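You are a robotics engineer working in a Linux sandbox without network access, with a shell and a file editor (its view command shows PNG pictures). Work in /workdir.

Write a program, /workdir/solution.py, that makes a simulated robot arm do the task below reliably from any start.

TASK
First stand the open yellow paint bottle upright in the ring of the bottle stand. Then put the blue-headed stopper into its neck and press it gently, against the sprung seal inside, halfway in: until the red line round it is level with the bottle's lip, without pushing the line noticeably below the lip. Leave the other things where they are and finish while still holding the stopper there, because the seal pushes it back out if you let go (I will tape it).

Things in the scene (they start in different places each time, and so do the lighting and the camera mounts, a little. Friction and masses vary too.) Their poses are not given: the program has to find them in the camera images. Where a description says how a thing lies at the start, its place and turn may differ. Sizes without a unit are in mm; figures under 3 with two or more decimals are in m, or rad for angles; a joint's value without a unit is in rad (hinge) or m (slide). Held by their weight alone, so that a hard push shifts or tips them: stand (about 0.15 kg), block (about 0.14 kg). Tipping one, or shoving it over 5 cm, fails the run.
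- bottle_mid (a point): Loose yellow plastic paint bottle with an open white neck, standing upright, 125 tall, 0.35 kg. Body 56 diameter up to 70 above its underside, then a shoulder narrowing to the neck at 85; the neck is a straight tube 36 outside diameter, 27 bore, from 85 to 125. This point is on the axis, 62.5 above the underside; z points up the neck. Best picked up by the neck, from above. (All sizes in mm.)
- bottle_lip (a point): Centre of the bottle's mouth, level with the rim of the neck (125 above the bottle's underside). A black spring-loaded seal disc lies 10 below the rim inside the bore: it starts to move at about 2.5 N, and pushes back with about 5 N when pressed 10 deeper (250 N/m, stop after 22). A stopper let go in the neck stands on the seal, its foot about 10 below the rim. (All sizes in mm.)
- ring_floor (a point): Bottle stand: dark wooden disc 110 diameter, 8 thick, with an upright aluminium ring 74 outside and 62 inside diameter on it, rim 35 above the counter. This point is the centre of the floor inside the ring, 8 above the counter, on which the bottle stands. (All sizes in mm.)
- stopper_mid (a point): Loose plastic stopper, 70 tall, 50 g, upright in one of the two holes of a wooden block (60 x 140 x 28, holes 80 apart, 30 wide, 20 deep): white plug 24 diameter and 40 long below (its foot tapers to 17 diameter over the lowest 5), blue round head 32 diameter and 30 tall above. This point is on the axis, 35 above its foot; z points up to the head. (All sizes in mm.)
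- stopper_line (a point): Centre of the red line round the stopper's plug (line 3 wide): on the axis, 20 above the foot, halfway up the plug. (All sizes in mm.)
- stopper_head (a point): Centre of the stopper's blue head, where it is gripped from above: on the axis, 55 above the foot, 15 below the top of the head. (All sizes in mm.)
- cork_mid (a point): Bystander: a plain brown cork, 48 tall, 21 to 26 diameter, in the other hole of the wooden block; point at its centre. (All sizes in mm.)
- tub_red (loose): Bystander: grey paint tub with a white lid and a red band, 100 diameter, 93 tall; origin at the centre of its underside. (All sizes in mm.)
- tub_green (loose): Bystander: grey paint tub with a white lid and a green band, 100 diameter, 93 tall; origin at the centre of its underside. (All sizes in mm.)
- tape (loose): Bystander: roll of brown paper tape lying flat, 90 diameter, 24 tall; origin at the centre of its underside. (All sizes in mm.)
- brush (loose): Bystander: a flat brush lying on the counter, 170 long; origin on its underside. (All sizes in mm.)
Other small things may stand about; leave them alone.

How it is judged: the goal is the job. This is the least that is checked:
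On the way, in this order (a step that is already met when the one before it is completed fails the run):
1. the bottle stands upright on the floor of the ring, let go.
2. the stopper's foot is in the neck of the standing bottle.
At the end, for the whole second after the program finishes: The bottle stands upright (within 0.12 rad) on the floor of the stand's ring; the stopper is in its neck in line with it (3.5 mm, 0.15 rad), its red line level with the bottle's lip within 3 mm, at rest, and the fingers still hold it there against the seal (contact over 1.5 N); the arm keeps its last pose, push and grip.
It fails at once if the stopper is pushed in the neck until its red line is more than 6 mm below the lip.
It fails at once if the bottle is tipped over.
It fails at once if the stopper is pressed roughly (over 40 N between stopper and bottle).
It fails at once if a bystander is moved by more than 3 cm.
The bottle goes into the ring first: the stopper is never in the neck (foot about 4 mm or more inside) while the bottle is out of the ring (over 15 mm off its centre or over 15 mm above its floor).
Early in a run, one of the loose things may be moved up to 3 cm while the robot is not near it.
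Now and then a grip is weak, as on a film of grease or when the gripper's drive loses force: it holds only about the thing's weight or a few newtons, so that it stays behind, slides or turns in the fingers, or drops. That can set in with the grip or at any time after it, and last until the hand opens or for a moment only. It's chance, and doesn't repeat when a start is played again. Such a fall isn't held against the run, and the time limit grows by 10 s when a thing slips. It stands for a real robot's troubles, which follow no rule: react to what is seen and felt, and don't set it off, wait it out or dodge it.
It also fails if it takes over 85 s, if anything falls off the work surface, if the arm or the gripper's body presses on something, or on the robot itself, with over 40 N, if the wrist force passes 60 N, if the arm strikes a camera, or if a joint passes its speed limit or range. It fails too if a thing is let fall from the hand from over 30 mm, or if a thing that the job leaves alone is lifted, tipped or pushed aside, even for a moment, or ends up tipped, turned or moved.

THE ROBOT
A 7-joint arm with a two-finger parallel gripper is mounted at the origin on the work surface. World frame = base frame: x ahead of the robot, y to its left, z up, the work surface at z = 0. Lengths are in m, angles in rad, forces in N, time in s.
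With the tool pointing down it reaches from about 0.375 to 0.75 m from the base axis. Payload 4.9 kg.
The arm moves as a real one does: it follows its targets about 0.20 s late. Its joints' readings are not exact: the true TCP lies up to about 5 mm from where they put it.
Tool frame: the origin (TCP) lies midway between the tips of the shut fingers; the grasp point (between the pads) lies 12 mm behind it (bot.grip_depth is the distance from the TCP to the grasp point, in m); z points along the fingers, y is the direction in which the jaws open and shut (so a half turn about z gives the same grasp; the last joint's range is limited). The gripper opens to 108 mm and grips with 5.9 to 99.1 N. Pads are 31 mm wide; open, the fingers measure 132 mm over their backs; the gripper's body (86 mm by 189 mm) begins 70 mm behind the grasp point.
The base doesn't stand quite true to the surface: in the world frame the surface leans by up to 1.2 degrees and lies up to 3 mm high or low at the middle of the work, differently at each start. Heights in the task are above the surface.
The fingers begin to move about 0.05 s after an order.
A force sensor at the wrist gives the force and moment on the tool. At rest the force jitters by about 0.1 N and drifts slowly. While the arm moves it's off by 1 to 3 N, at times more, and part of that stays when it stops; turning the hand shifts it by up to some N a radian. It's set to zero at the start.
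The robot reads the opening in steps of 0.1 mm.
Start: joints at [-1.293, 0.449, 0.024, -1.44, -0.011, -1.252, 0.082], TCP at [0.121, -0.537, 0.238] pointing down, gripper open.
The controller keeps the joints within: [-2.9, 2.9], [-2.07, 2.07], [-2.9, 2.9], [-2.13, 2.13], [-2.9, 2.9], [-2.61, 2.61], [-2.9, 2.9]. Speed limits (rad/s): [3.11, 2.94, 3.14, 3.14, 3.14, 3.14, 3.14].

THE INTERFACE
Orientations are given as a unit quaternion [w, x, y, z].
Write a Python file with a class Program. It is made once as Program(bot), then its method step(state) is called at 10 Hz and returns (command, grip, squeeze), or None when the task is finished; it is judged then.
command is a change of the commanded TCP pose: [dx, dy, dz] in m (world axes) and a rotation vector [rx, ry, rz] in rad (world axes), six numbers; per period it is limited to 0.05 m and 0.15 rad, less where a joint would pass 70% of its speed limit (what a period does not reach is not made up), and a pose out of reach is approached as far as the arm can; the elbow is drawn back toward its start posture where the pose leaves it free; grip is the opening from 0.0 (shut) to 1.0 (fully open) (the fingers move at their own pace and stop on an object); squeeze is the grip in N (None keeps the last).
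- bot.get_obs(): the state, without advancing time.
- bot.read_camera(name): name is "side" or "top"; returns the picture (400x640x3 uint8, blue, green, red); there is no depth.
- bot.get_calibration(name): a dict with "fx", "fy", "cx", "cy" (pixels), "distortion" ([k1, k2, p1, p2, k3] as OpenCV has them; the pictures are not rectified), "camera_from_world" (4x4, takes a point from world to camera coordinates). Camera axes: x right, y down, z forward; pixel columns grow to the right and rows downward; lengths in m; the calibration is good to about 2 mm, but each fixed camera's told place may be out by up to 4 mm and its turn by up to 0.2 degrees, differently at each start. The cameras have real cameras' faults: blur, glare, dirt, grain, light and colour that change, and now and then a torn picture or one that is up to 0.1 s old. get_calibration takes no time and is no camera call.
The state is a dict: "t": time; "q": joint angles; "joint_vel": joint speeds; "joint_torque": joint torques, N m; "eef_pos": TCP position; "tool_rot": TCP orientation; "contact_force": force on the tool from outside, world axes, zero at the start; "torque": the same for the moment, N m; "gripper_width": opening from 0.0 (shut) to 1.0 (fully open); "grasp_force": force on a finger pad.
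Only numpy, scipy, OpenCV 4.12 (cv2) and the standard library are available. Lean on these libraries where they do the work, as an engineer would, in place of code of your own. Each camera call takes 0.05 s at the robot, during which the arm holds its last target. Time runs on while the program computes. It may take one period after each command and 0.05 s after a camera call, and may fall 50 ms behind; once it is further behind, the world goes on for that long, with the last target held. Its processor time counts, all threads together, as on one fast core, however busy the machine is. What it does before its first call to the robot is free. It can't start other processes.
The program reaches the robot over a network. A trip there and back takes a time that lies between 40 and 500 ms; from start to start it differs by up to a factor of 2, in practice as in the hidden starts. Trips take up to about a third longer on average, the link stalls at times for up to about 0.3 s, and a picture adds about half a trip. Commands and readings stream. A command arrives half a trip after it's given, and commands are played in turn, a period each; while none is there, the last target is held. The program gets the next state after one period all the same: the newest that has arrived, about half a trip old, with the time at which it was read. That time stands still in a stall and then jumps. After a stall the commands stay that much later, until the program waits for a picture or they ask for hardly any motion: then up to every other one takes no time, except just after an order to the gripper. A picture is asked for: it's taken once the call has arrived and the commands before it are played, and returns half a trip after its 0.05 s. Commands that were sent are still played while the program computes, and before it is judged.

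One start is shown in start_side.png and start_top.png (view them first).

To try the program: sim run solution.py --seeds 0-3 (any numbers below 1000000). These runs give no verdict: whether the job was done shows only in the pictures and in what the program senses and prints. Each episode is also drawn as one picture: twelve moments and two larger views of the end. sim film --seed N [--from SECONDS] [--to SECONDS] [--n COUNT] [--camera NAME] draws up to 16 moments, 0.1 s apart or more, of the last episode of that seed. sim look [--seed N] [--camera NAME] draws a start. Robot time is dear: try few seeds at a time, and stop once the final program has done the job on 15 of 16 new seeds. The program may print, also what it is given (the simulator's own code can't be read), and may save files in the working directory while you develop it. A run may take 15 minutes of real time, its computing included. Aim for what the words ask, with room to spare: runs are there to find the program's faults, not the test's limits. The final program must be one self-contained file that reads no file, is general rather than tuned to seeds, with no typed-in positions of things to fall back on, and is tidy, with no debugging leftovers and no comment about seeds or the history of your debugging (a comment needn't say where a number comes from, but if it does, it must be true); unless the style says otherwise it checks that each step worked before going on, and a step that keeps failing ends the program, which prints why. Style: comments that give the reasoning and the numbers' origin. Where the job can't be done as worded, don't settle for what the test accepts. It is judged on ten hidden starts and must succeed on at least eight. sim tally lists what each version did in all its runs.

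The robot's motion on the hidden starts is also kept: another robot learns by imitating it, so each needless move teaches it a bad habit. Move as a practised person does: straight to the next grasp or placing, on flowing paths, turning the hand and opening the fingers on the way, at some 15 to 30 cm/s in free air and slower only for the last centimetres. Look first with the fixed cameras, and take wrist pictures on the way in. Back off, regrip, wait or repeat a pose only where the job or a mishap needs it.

View /workdir/start_side.png

View /workdir/start_top.png

```bash
cd /workdir; ls -la; sim --help; sim run --help; sim look --help; sim film --help; nproc; python3 -c "import cv2,scipy,numpy;print(cv2.__version__,scipy.__version__,numpy.__version__)"
```

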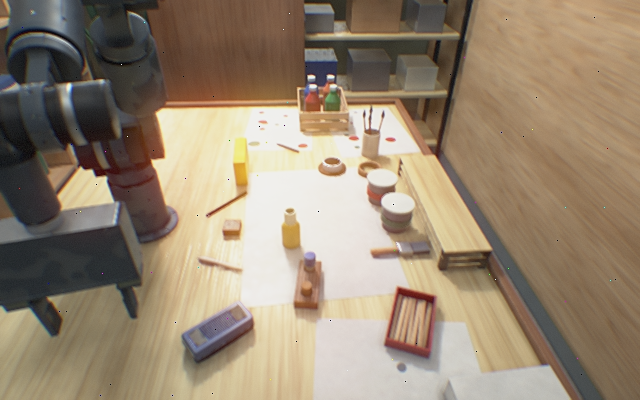

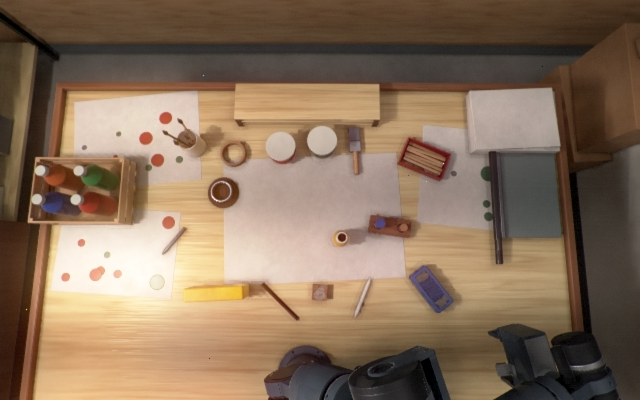

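```text
total 660
drwxr-xr-x  3 agent agent   4096 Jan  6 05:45 .
drwxr-xr-x 23 root  root    4096 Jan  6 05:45 ..
drwxr-xr-x  2 agent agent   4096 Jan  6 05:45 pics
-rw-r--r--  1 agent agent 349959 Jan  1  1970 start_side.png
-rw-r--r--  1 agent agent 310199 Jan  1  1970 start_top.png
usage: sim [-h] {run,look,film,tally} ...

positional arguments:
  {run,look,film,tally}

options:
  -h, --help            show this help message and exit
usage: sim run [-h] [--seeds SEEDS] [--film] program

positional arguments:
  program

options:
  -h, --help     show this help message and exit
  --seeds SEEDS
  --film
usage: sim look [-h] [--seed SEED] [--camera CAMERA]

options:
  -h, --help       show this help message and exit
  --seed SEED
  --camera CAMERA
usage: sim film [-h] [--seed SEED] [--from START] [--to STOP] [--n N]
                [--camera CAMERA]

options:
  -h, --help       show this help message and exit
  --seed SEED
  --from START
  --to STOP
  --n N
  --camera CAMERA
4
4.12.0 1.16.1 2.3.5
```

```bash
cd /workdir; for s in 0 1 2 3; do sim look --seed $s; done; ls -la pics; sim tally
```

```text
picture: /workdir/pics/look_1.png
picture: /workdir/pics/look_2.png
picture: /workdir/pics/look_3.png
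picture: /workdir/pics/look_4.png
total 1428
drwxr-xr-x 2 agent agent   4096 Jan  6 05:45 .
drwxr-xr-x 3 agent agent   4096 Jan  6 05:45 ..
-rw-r--r-- 1 agent agent 351713 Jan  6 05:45 look_1.png
-rw-r--r-- 1 agent agent 354686 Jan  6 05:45 look_2.png
-rw-r--r-- 1 agent agent 352439 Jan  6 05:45 look_3.png
-rw-r--r-- 1 agent agent 387496 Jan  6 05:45 look_4.png
no runs yet
```

```bash
cd /workdir; mkdir -p data; cat > probe.py <<'E'
import numpy as np, pickle, os, time
class Program:
    def __init__(s,bot):
        s.bot=bot
    def step(s,st):
        b=s.bot
        d={'cal':{c:b.get_calibration(c) for c in('side','top')},'st':st,'im':{'side':[],'top':[]}}
        for i in range(3):
            for c in('side','top'):
                d['im'][c].append(b.read_camera(c)); print(b.get_obs()['t'])
        n=len(os.listdir('data'))
        pickle.dump(d,open(f'data/p{n}.pkl','wb'))
        if n==0: print(d['cal'],st,[a for a in dir(b) if a[0]!='_'],b.grip_depth)
        return None
E
sim run probe.py --seeds 0-7; ls data pics
```

```text
seed 0: ran (2.33 s)
  peaks (forces smoothed over 0.04 s; joint_speed as a share of its limit): {'wrist_N': 0.03, 'joint_speed': 0.0}
  printed:
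    0.125
    0.2667
    0.4667
    0.6583
    0.8167
    0.9833
seed 1: ran (2.49 s)
  peaks (forces smoothed over 0.04 s; joint_speed as a share of its limit): {'wrist_N': 0.03, 'joint_speed': 0.0}
  printed:
    0.1417
    0.3417
    0.5667
    0.75
    0.9583
    1.15
seed 2: ran (2.54 s)
  peaks (forces smoothed over 0.04 s; joint_speed as a share of its limit): {'wrist_N': 0.02, 'joint_speed': 0.0}
  printed:
    0.2417
    0.4083
    0.6167
    0.8167
    1.0083
    1.2
seed 3: ran (2.09 s)
  peaks (forces smoothed over 0.04 s; joint_speed as a share of its limit): {'wrist_N': 0.02, 'joint_speed': 0.0}
  printed:
    0.1
    0.2333
    0.3667
    0.5
    0.6333
    0.7667
    {'side': {'fx': 385.01666666666665, 'fy': 385.1333333333334, 'cx': 322.5444444444445, 'cy': 201.2722222222222, 'distortion': array([ 5.900e-03, -4.444e-02, -1.500e-04, -7.000e-05,  3.001e-02]), 'camera_from_world': array([[ 0.99252994, -0.11893551,  0.0271784 , -0.55207519],
           [-0.04759738, -0.58261139, -0.81135594,  0.07926075],
           [ 0.11233347,  0.80400144, -0.58392027,  1.15716478],
           [ 0.        ,  0.        ,  0.        ,  1.        ]])}, 'top': {'fx': 363.0833333333333, 'fy': 362.6333333333334, 'cx': 323.55, 'cy': 200.54166666666666, 'distortion': array([-0.05472,  0.05893, -0.00073,  0.0007 , -0.01938]), 'camera_from_world': array([[ 0.0233768 , -0.99963513, -0.01353235, -0.03687751],
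           [-0.98846453, -0.02108529, -0.14997764,  0.54701514],
           [ 0.14963758,  0.01688225, -0.98859678,  1.17824356],
           [ 0.        ,  0.        ,  0.        ,  1.        ]])}} {'t': 0.0, 'q': array([-1.29277372,  0.44932547,  0.02435278, -1.44024259, -0.01101591,
           -1.25232764,  0.08161135]), 'joint_vel': array([ 3.02304706e-04,  1.71508245e-03, -8.85134117e-04, -1.41814212e-03,
           -1.43002214e-04, -2.45267500e-03,  6.06835880e-05]), 'joint_torque': array([-8.08735306e-01, -4.41473882e+01, -2.40855188e+00,  1.64420496e+01,
           -9.14045164e-01, -2.97893266e-03,  2.16069057e-02]), 'eef_pos': array([ 0.12105081, -0.53646542,  0.23842213]), 'tool_rot': array([-9.50319104e-05,  7.81020045e-01, -6.24505948e-01, -3.76120662e-05]), 'contact_force': array([0., 0., 0.]), 'torque': array([-0.00291654, -0.00405452, -0.00620007]), 'grasp_force': 0.0, 'gripper_width': 1.0005394345238094} ['PlanningError', 'get_calibration', 'get_obs', 'grip_depth', 'read_camera'] 0.0115
seed 4: ran (2.28 s)
  peaks (forces smoothed over 0.04 s; joint_speed as a share of its limit): {'wrist_N': 0.03, 'joint_speed': 0.0}
  printed:
    0.1333
    0.2917
    0.45
    0.6
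    0.775
    0.9417
seed 5: ran (2.38 s)
  peaks (forces smoothed over 0.04 s; joint_speed as a share of its limit): {'wrist_N': 0.02, 'joint_speed': 0.0}
  printed:
    0.1083
    0.4667
    0.6083
    0.75
    0.8917
    1.0417
seed 6: ran (2.29 s)
  peaks (forces smoothed over 0.04 s; joint_speed as a share of its limit): {'wrist_N': 0.04, 'joint_speed': 0.0}
  printed:
    0.1333
    0.2917
    0.4583
    0.625
    0.7917
    0.95
seed 7: ran (2.31 s)
  peaks (forces smoothed over 0.04 s; joint_speed as a share of its limit): {'wrist_N': 0.03, 'joint_speed': 0.0}
  printed:
    0.125
    0.3
    0.475
    0.6333
    0.8
    0.9667
8 run
data:
p0.pkl
p1.pkl
p2.pkl
p3.pkl
p4.pkl
p5.pkl
p6.pkl
p7.pkl

pics:
look_1.png
look_2.png
look_3.png
look_4.png
```

```bash
cd /workdir; cat > v.py <<'E'
import pickle,cv2,numpy as np
D=[pickle.load(open(f'data/p{i}.pkl','rb')) for i in range(8)]
for c in('side','top'):
    ims=[d['im'][c][0] for d in D]
    cv2.imwrite(f'pics/all_{c}.png',np.vstack([np.hstack(ims[i:i+2]) for i in range(0,8,2)]))
for d in D:
    for c in('side','top'):
        T=d['cal'][c]['camera_from_world'];print(c,np.round(-T[:3,:3].T@T[:3,3],3),np.round(T[2,:3],3),d['cal'][c]['fx'],end=' ')
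    print(d['st']['eef_pos'])
E
python3 v.py
```

View /workdir/pics/all_side.png

View /workdir/pics/all_top.png

```text
side [ 0.422 -0.95   0.755] [ 0.112  0.804 -0.584] 385.01666666666665 top [ 0.365 -0.045  1.246] [ 0.15   0.017 -0.989] 363.0833333333333 [ 0.12105081 -0.53646542  0.23842213]
side [ 0.47  -0.952  0.782] [ 0.081  0.798 -0.598] 385.01666666666665 top [ 0.388 -0.038  1.251] [ 0.148 -0.002 -0.989] 363.0833333333333 [ 0.12097093 -0.53632385  0.23830443]
side [ 0.45  -0.961  0.787] [ 0.106  0.79  -0.604] 385.01666666666665 top [ 0.372 -0.038  1.25 ] [ 0.163 -0.011 -0.987] 363.0833333333333 [ 0.12099696 -0.5362998   0.23797818]
side [ 0.457 -0.976  0.758] [ 0.093  0.812 -0.577] 385.01666666666665 top [ 0.383 -0.063  1.228] [ 0.156  0.008 -0.988] 363.0833333333333 [ 0.12102798 -0.53645956  0.23843211]
side [ 0.482 -0.977  0.801] [ 0.048  0.799 -0.599] 385.01666666666665 top [ 0.383 -0.047  1.257] [ 0.155  0.012 -0.988] 363.0833333333333 [ 0.12098454 -0.53633271  0.23831435]
side [ 0.441 -0.969  0.767] [ 0.098  0.815 -0.571] 385.01666666666665 top [ 0.376 -0.048  1.238] [ 0.151 -0.002 -0.989] 363.0833333333333 [ 0.12102345 -0.5364133   0.23809178]
side [ 0.469 -0.971  0.777] [ 0.07   0.812 -0.58 ] 385.01666666666665 top [ 0.422 -0.057  1.244] [ 0.125  0.003 -0.992] 363.0833333333333 [ 0.12095638 -0.53633747  0.23832101]
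side [ 0.432 -0.985  0.77 ] [ 0.092  0.808 -0.582] 385.01666666666665 top [ 0.353 -0.067  1.231] [ 0.176  0.033 -0.984] 363.0833333333333 [ 0.12097807 -0.53629937  0.23829462]
```

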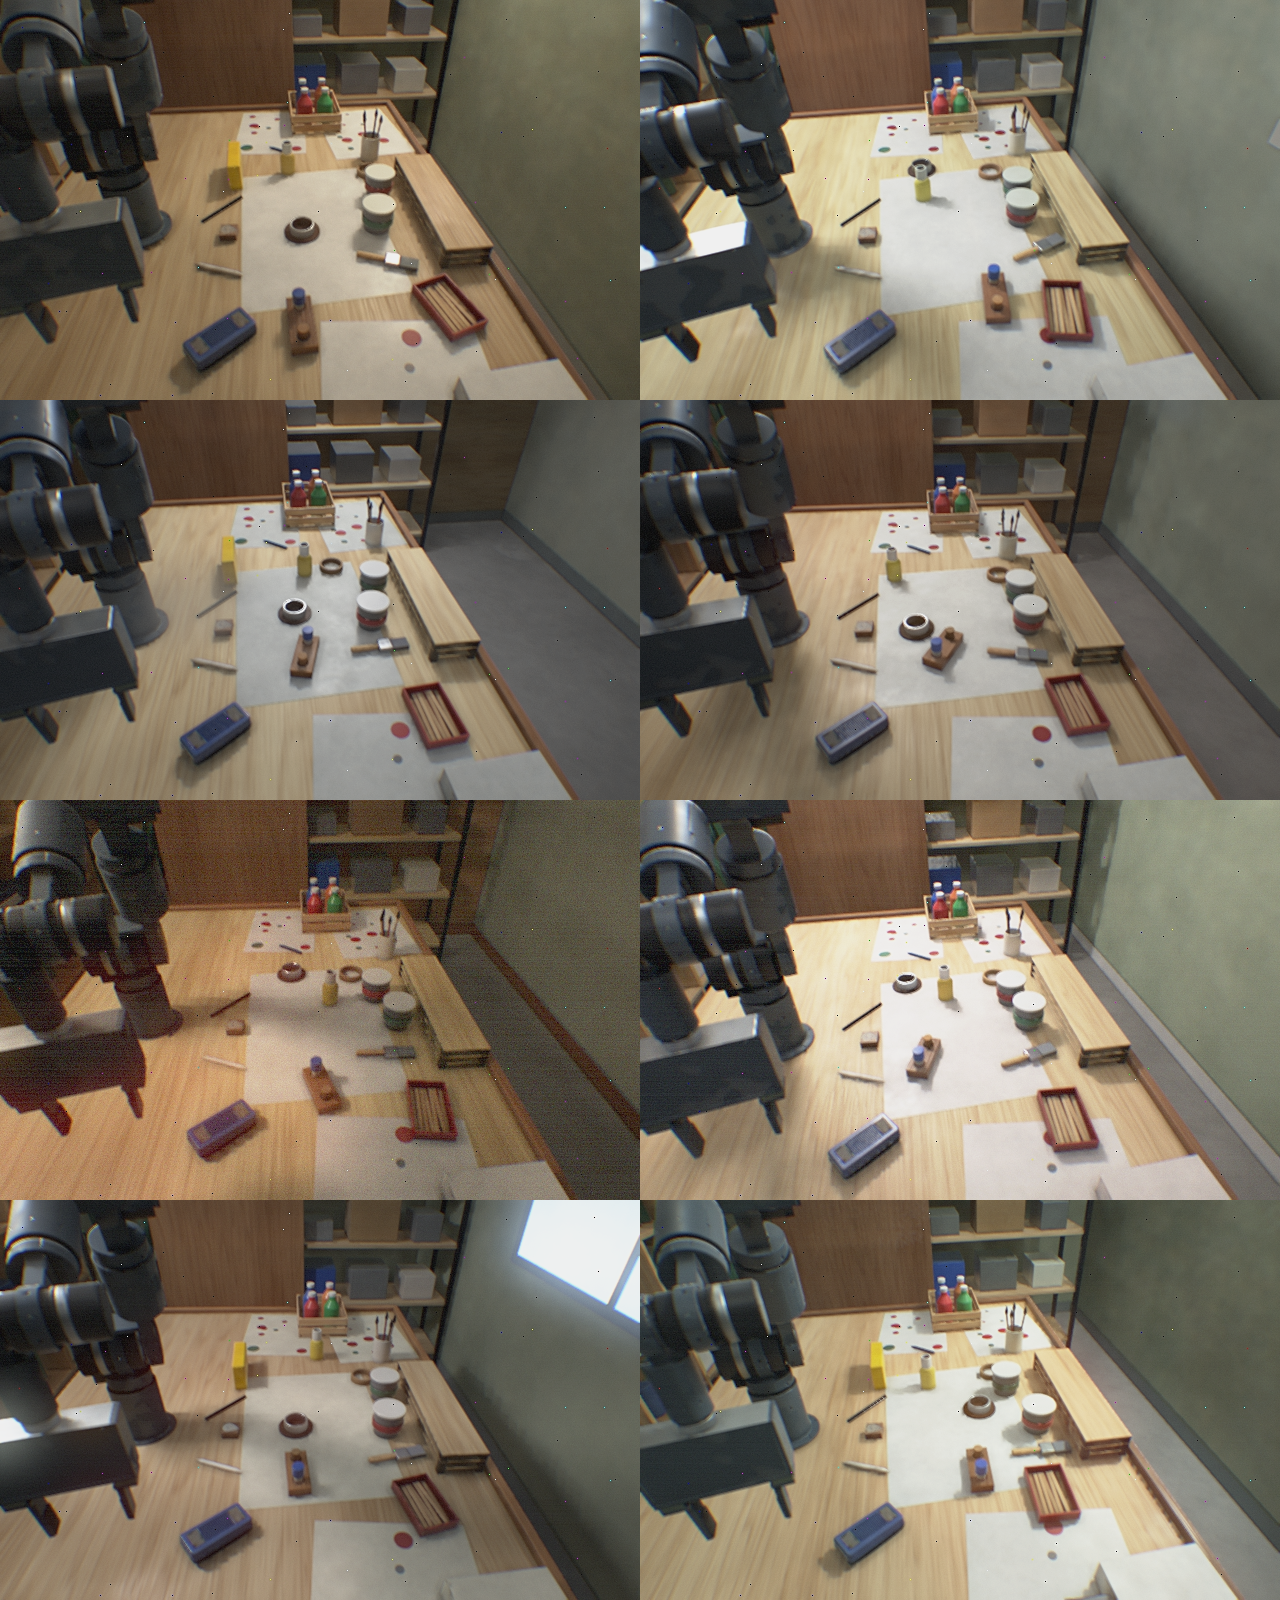

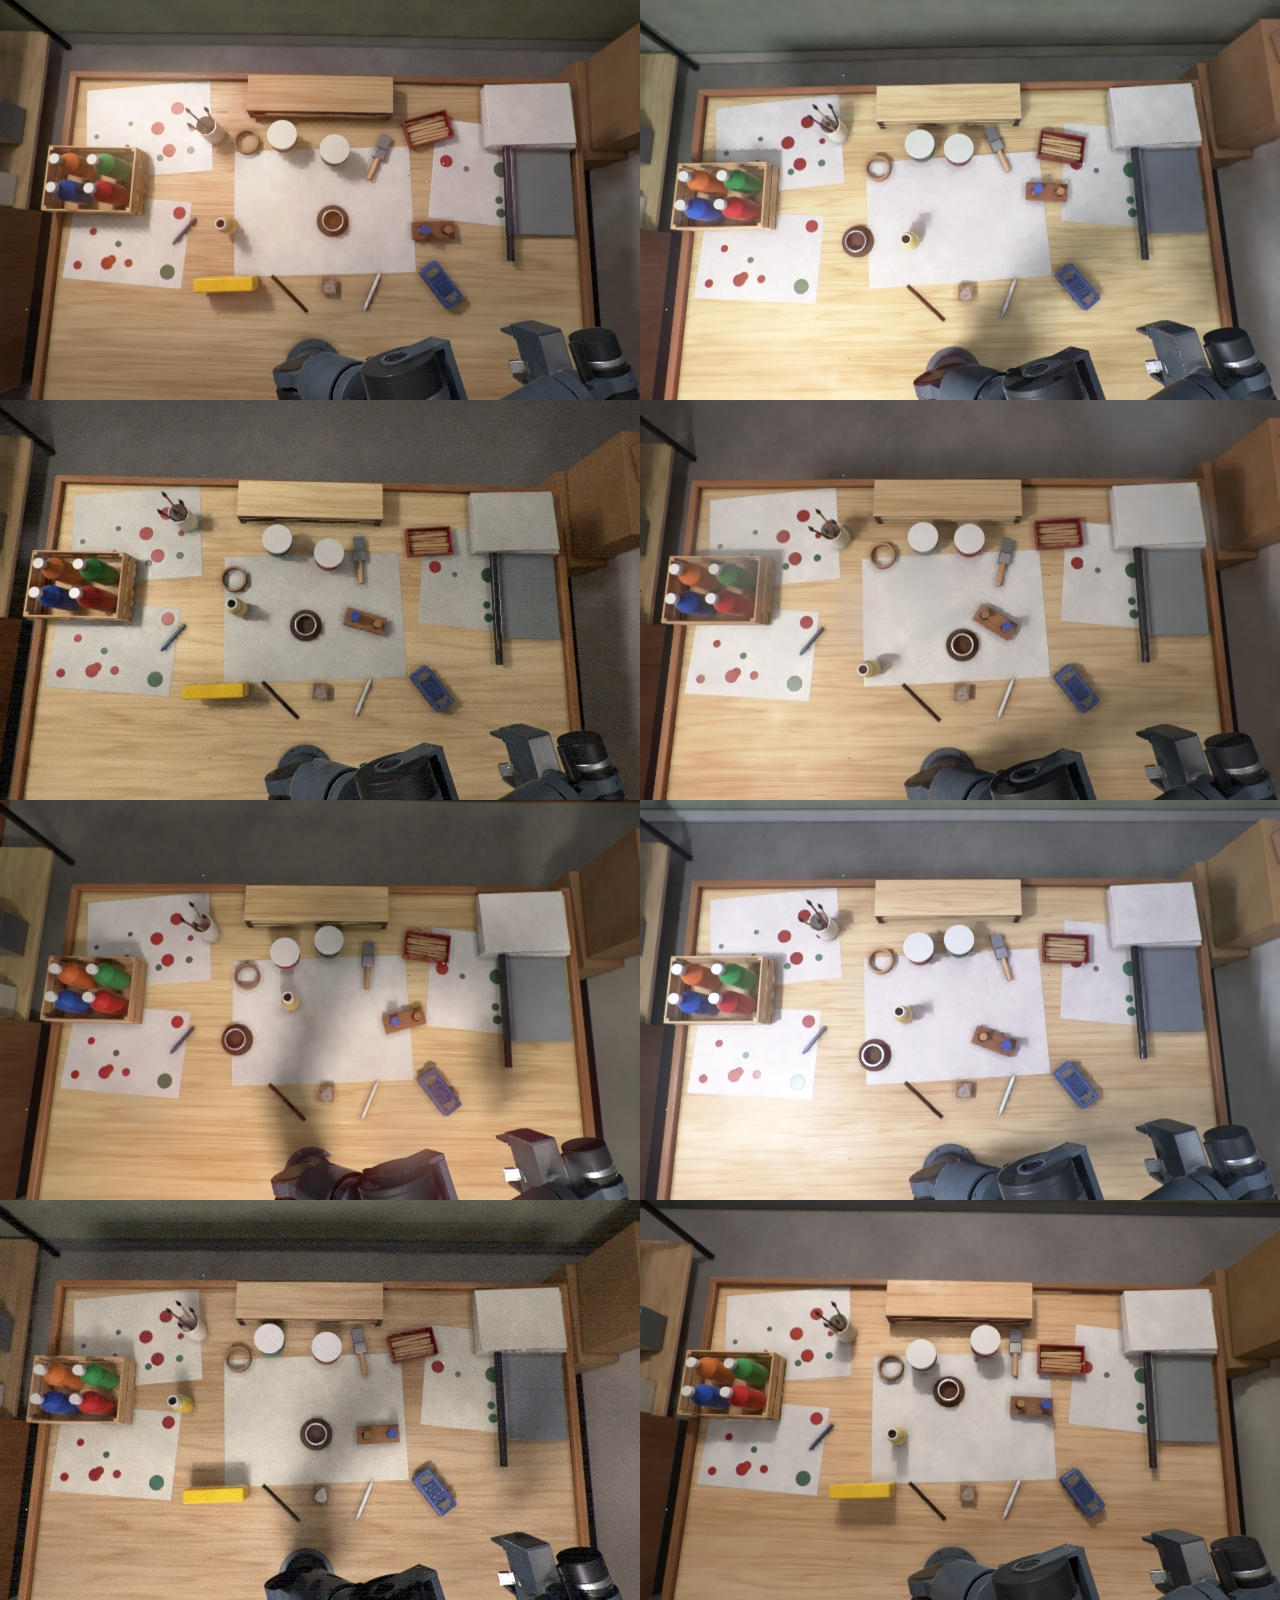

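```bash
cd /workdir; cat > v2.py <<'E'
import pickle,cv2,numpy as np
D=[pickle.load(open(f'data/p{i}.pkl','rb')) for i in range(8)]
top=[[(224,225),(333,220),(425,230)],[(268,240),(217,241),(397,189)],[(234,205),(305,225),(356,217)],[(227,268),(322,245),(369,226)],[(289,200),(236,239),(394,221)],[(262,213),(234,255),(367,244)],[(178,203),(316,233),(369,234)],[(256,236),(308,191),(405,205)]]
side=[[(287,158),(302,229),(299,298)],[(283,184),(282,168),(354,275)],[(304,160),(294,210),(307,237)],[(253,165),(276,226),(296,247)],[(329,188),(291,171),(316,266)],[(305,183),(267,183),(279,258)],[(316,144),(295,224),(298,271)],[(287,172),(339,207),(341,270)]]
rows=[]
for d,t,s in zip(D,top,side):
    r=[]
    for c,ps in(('top',t),('side',s)):
        for u,v in ps:
            r.append(cv2.resize(d['im'][c][0][v-24:v+24,u-24:u+24],None,fx=5,fy=5,interpolation=cv2.INTER_NEAREST))
    rows.append(np.hstack(r))
cv2.imwrite('pics/z1.png',np.vstack(rows[:4]));cv2.imwrite('pics/z2.png',np.vstack(rows[4:]))
for d in D:
    for c in ('top','side'):
        a=[i.astype(float) for i in d['im'][c]]
        print(c,np.round([x.mean((0,1)) for x in a],1).tolist(),np.std(a[0]-a[1]).round(1),[np.round(cv2.phaseCorrelate(a[0].mean(2),x.mean(2))[0],2) for x in a[1:]])
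E
python3 v2.py
```

View /workdir/pics/z1.png

View /workdir/pics/z2.png

```text
top [[94.0, 110.5, 129.1], [94.1, 110.5, 129.1], [94.0, 110.5, 129.1]] 1.6 [array([0.  , 0.01]), array([0.01, 0.  ])]
side [[77.3, 96.3, 108.3], [77.4, 96.3, 108.3], [82.1, 102.1, 114.6]] 3.0 [array([-0.01,  0.  ]), array([-0.01, -0.01])]
top [[127.3, 142.0, 152.6], [127.3, 142.0, 152.6], [127.3, 142.0, 152.6]] 0.9 [array([ 0., -0.]), array([ 0., -0.])]
side [[109.0, 123.7, 129.0], [110.1, 124.9, 130.2], [109.6, 124.3, 129.6]] 3.6 [array([ 0., -0.]), array([ 0.01, -0.02])]
top [[90.9, 109.7, 124.7], [91.3, 110.2, 125.2], [91.3, 110.2, 125.2]] 5.4 [array([ 0.  , -0.02]), array([ 0.01, -0.02])]
side [[89.0, 98.7, 105.4], [85.4, 94.7, 101.2], [89.5, 99.1, 105.9]] 2.9 [array([0.  , 0.01]), array([-0., -0.])]
top [[106.5, 121.3, 136.9], [106.5, 121.3, 136.9], [106.5, 121.3, 136.9]] 1.0 [array([-0., -0.]), array([-0.01, -0.  ])]
side [[88.9, 100.4, 108.8], [93.0, 105.0, 113.6], [89.7, 101.3, 109.7]] 3.0 [array([ 0.01, -0.  ]), array([-0.01, -0.  ])]
top [[93.3, 112.3, 132.2], [91.4, 110.2, 129.8], [93.2, 112.2, 132.1]] 8.1 [array([ 0., -0.]), array([-0.01, -0.  ])]
side [[70.0, 90.5, 111.0], [70.9, 91.7, 112.5], [71.0, 91.6, 112.1]] 10.4 [array([0.  , 0.02]), array([ 0.01, -0.  ])]
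top [[141.7, 147.7, 157.3], [141.7, 147.7, 157.3], [141.7, 147.7, 157.3]] 0.9 [array([-0., -0.]), array([-0.,  0.])]
side [[119.6, 135.2, 144.4], [114.5, 129.7, 139.1], [121.1, 136.7, 145.9]] 4.7 [array([-0.01,  0.  ]), array([-0.01, -0.01])]
top [[96.4, 114.4, 132.7], [97.7, 116.0, 134.5], [98.1, 116.3, 134.9]] 7.6 [array([ 0.01, -0.  ]), array([ 0., -0.])]
side [[90.0, 101.5, 110.2], [92.2, 104.1, 113.0], [95.1, 107.4, 116.8]] 8.0 [array([-0.  ,  0.01]), array([-0., -0.])]
top [[99.0, 115.1, 133.8], [99.1, 115.1, 133.8], [99.3, 115.4, 134.1]] 1.4 [array([0., 0.]), array([-0.01, -0.  ])]
side [[108.1, 124.9, 131.4], [108.0, 124.9, 131.3], [109.1, 126.0, 132.5]] 3.6 [array([-0.01,  0.  ]), array([-0.  ,  0.01])]
```

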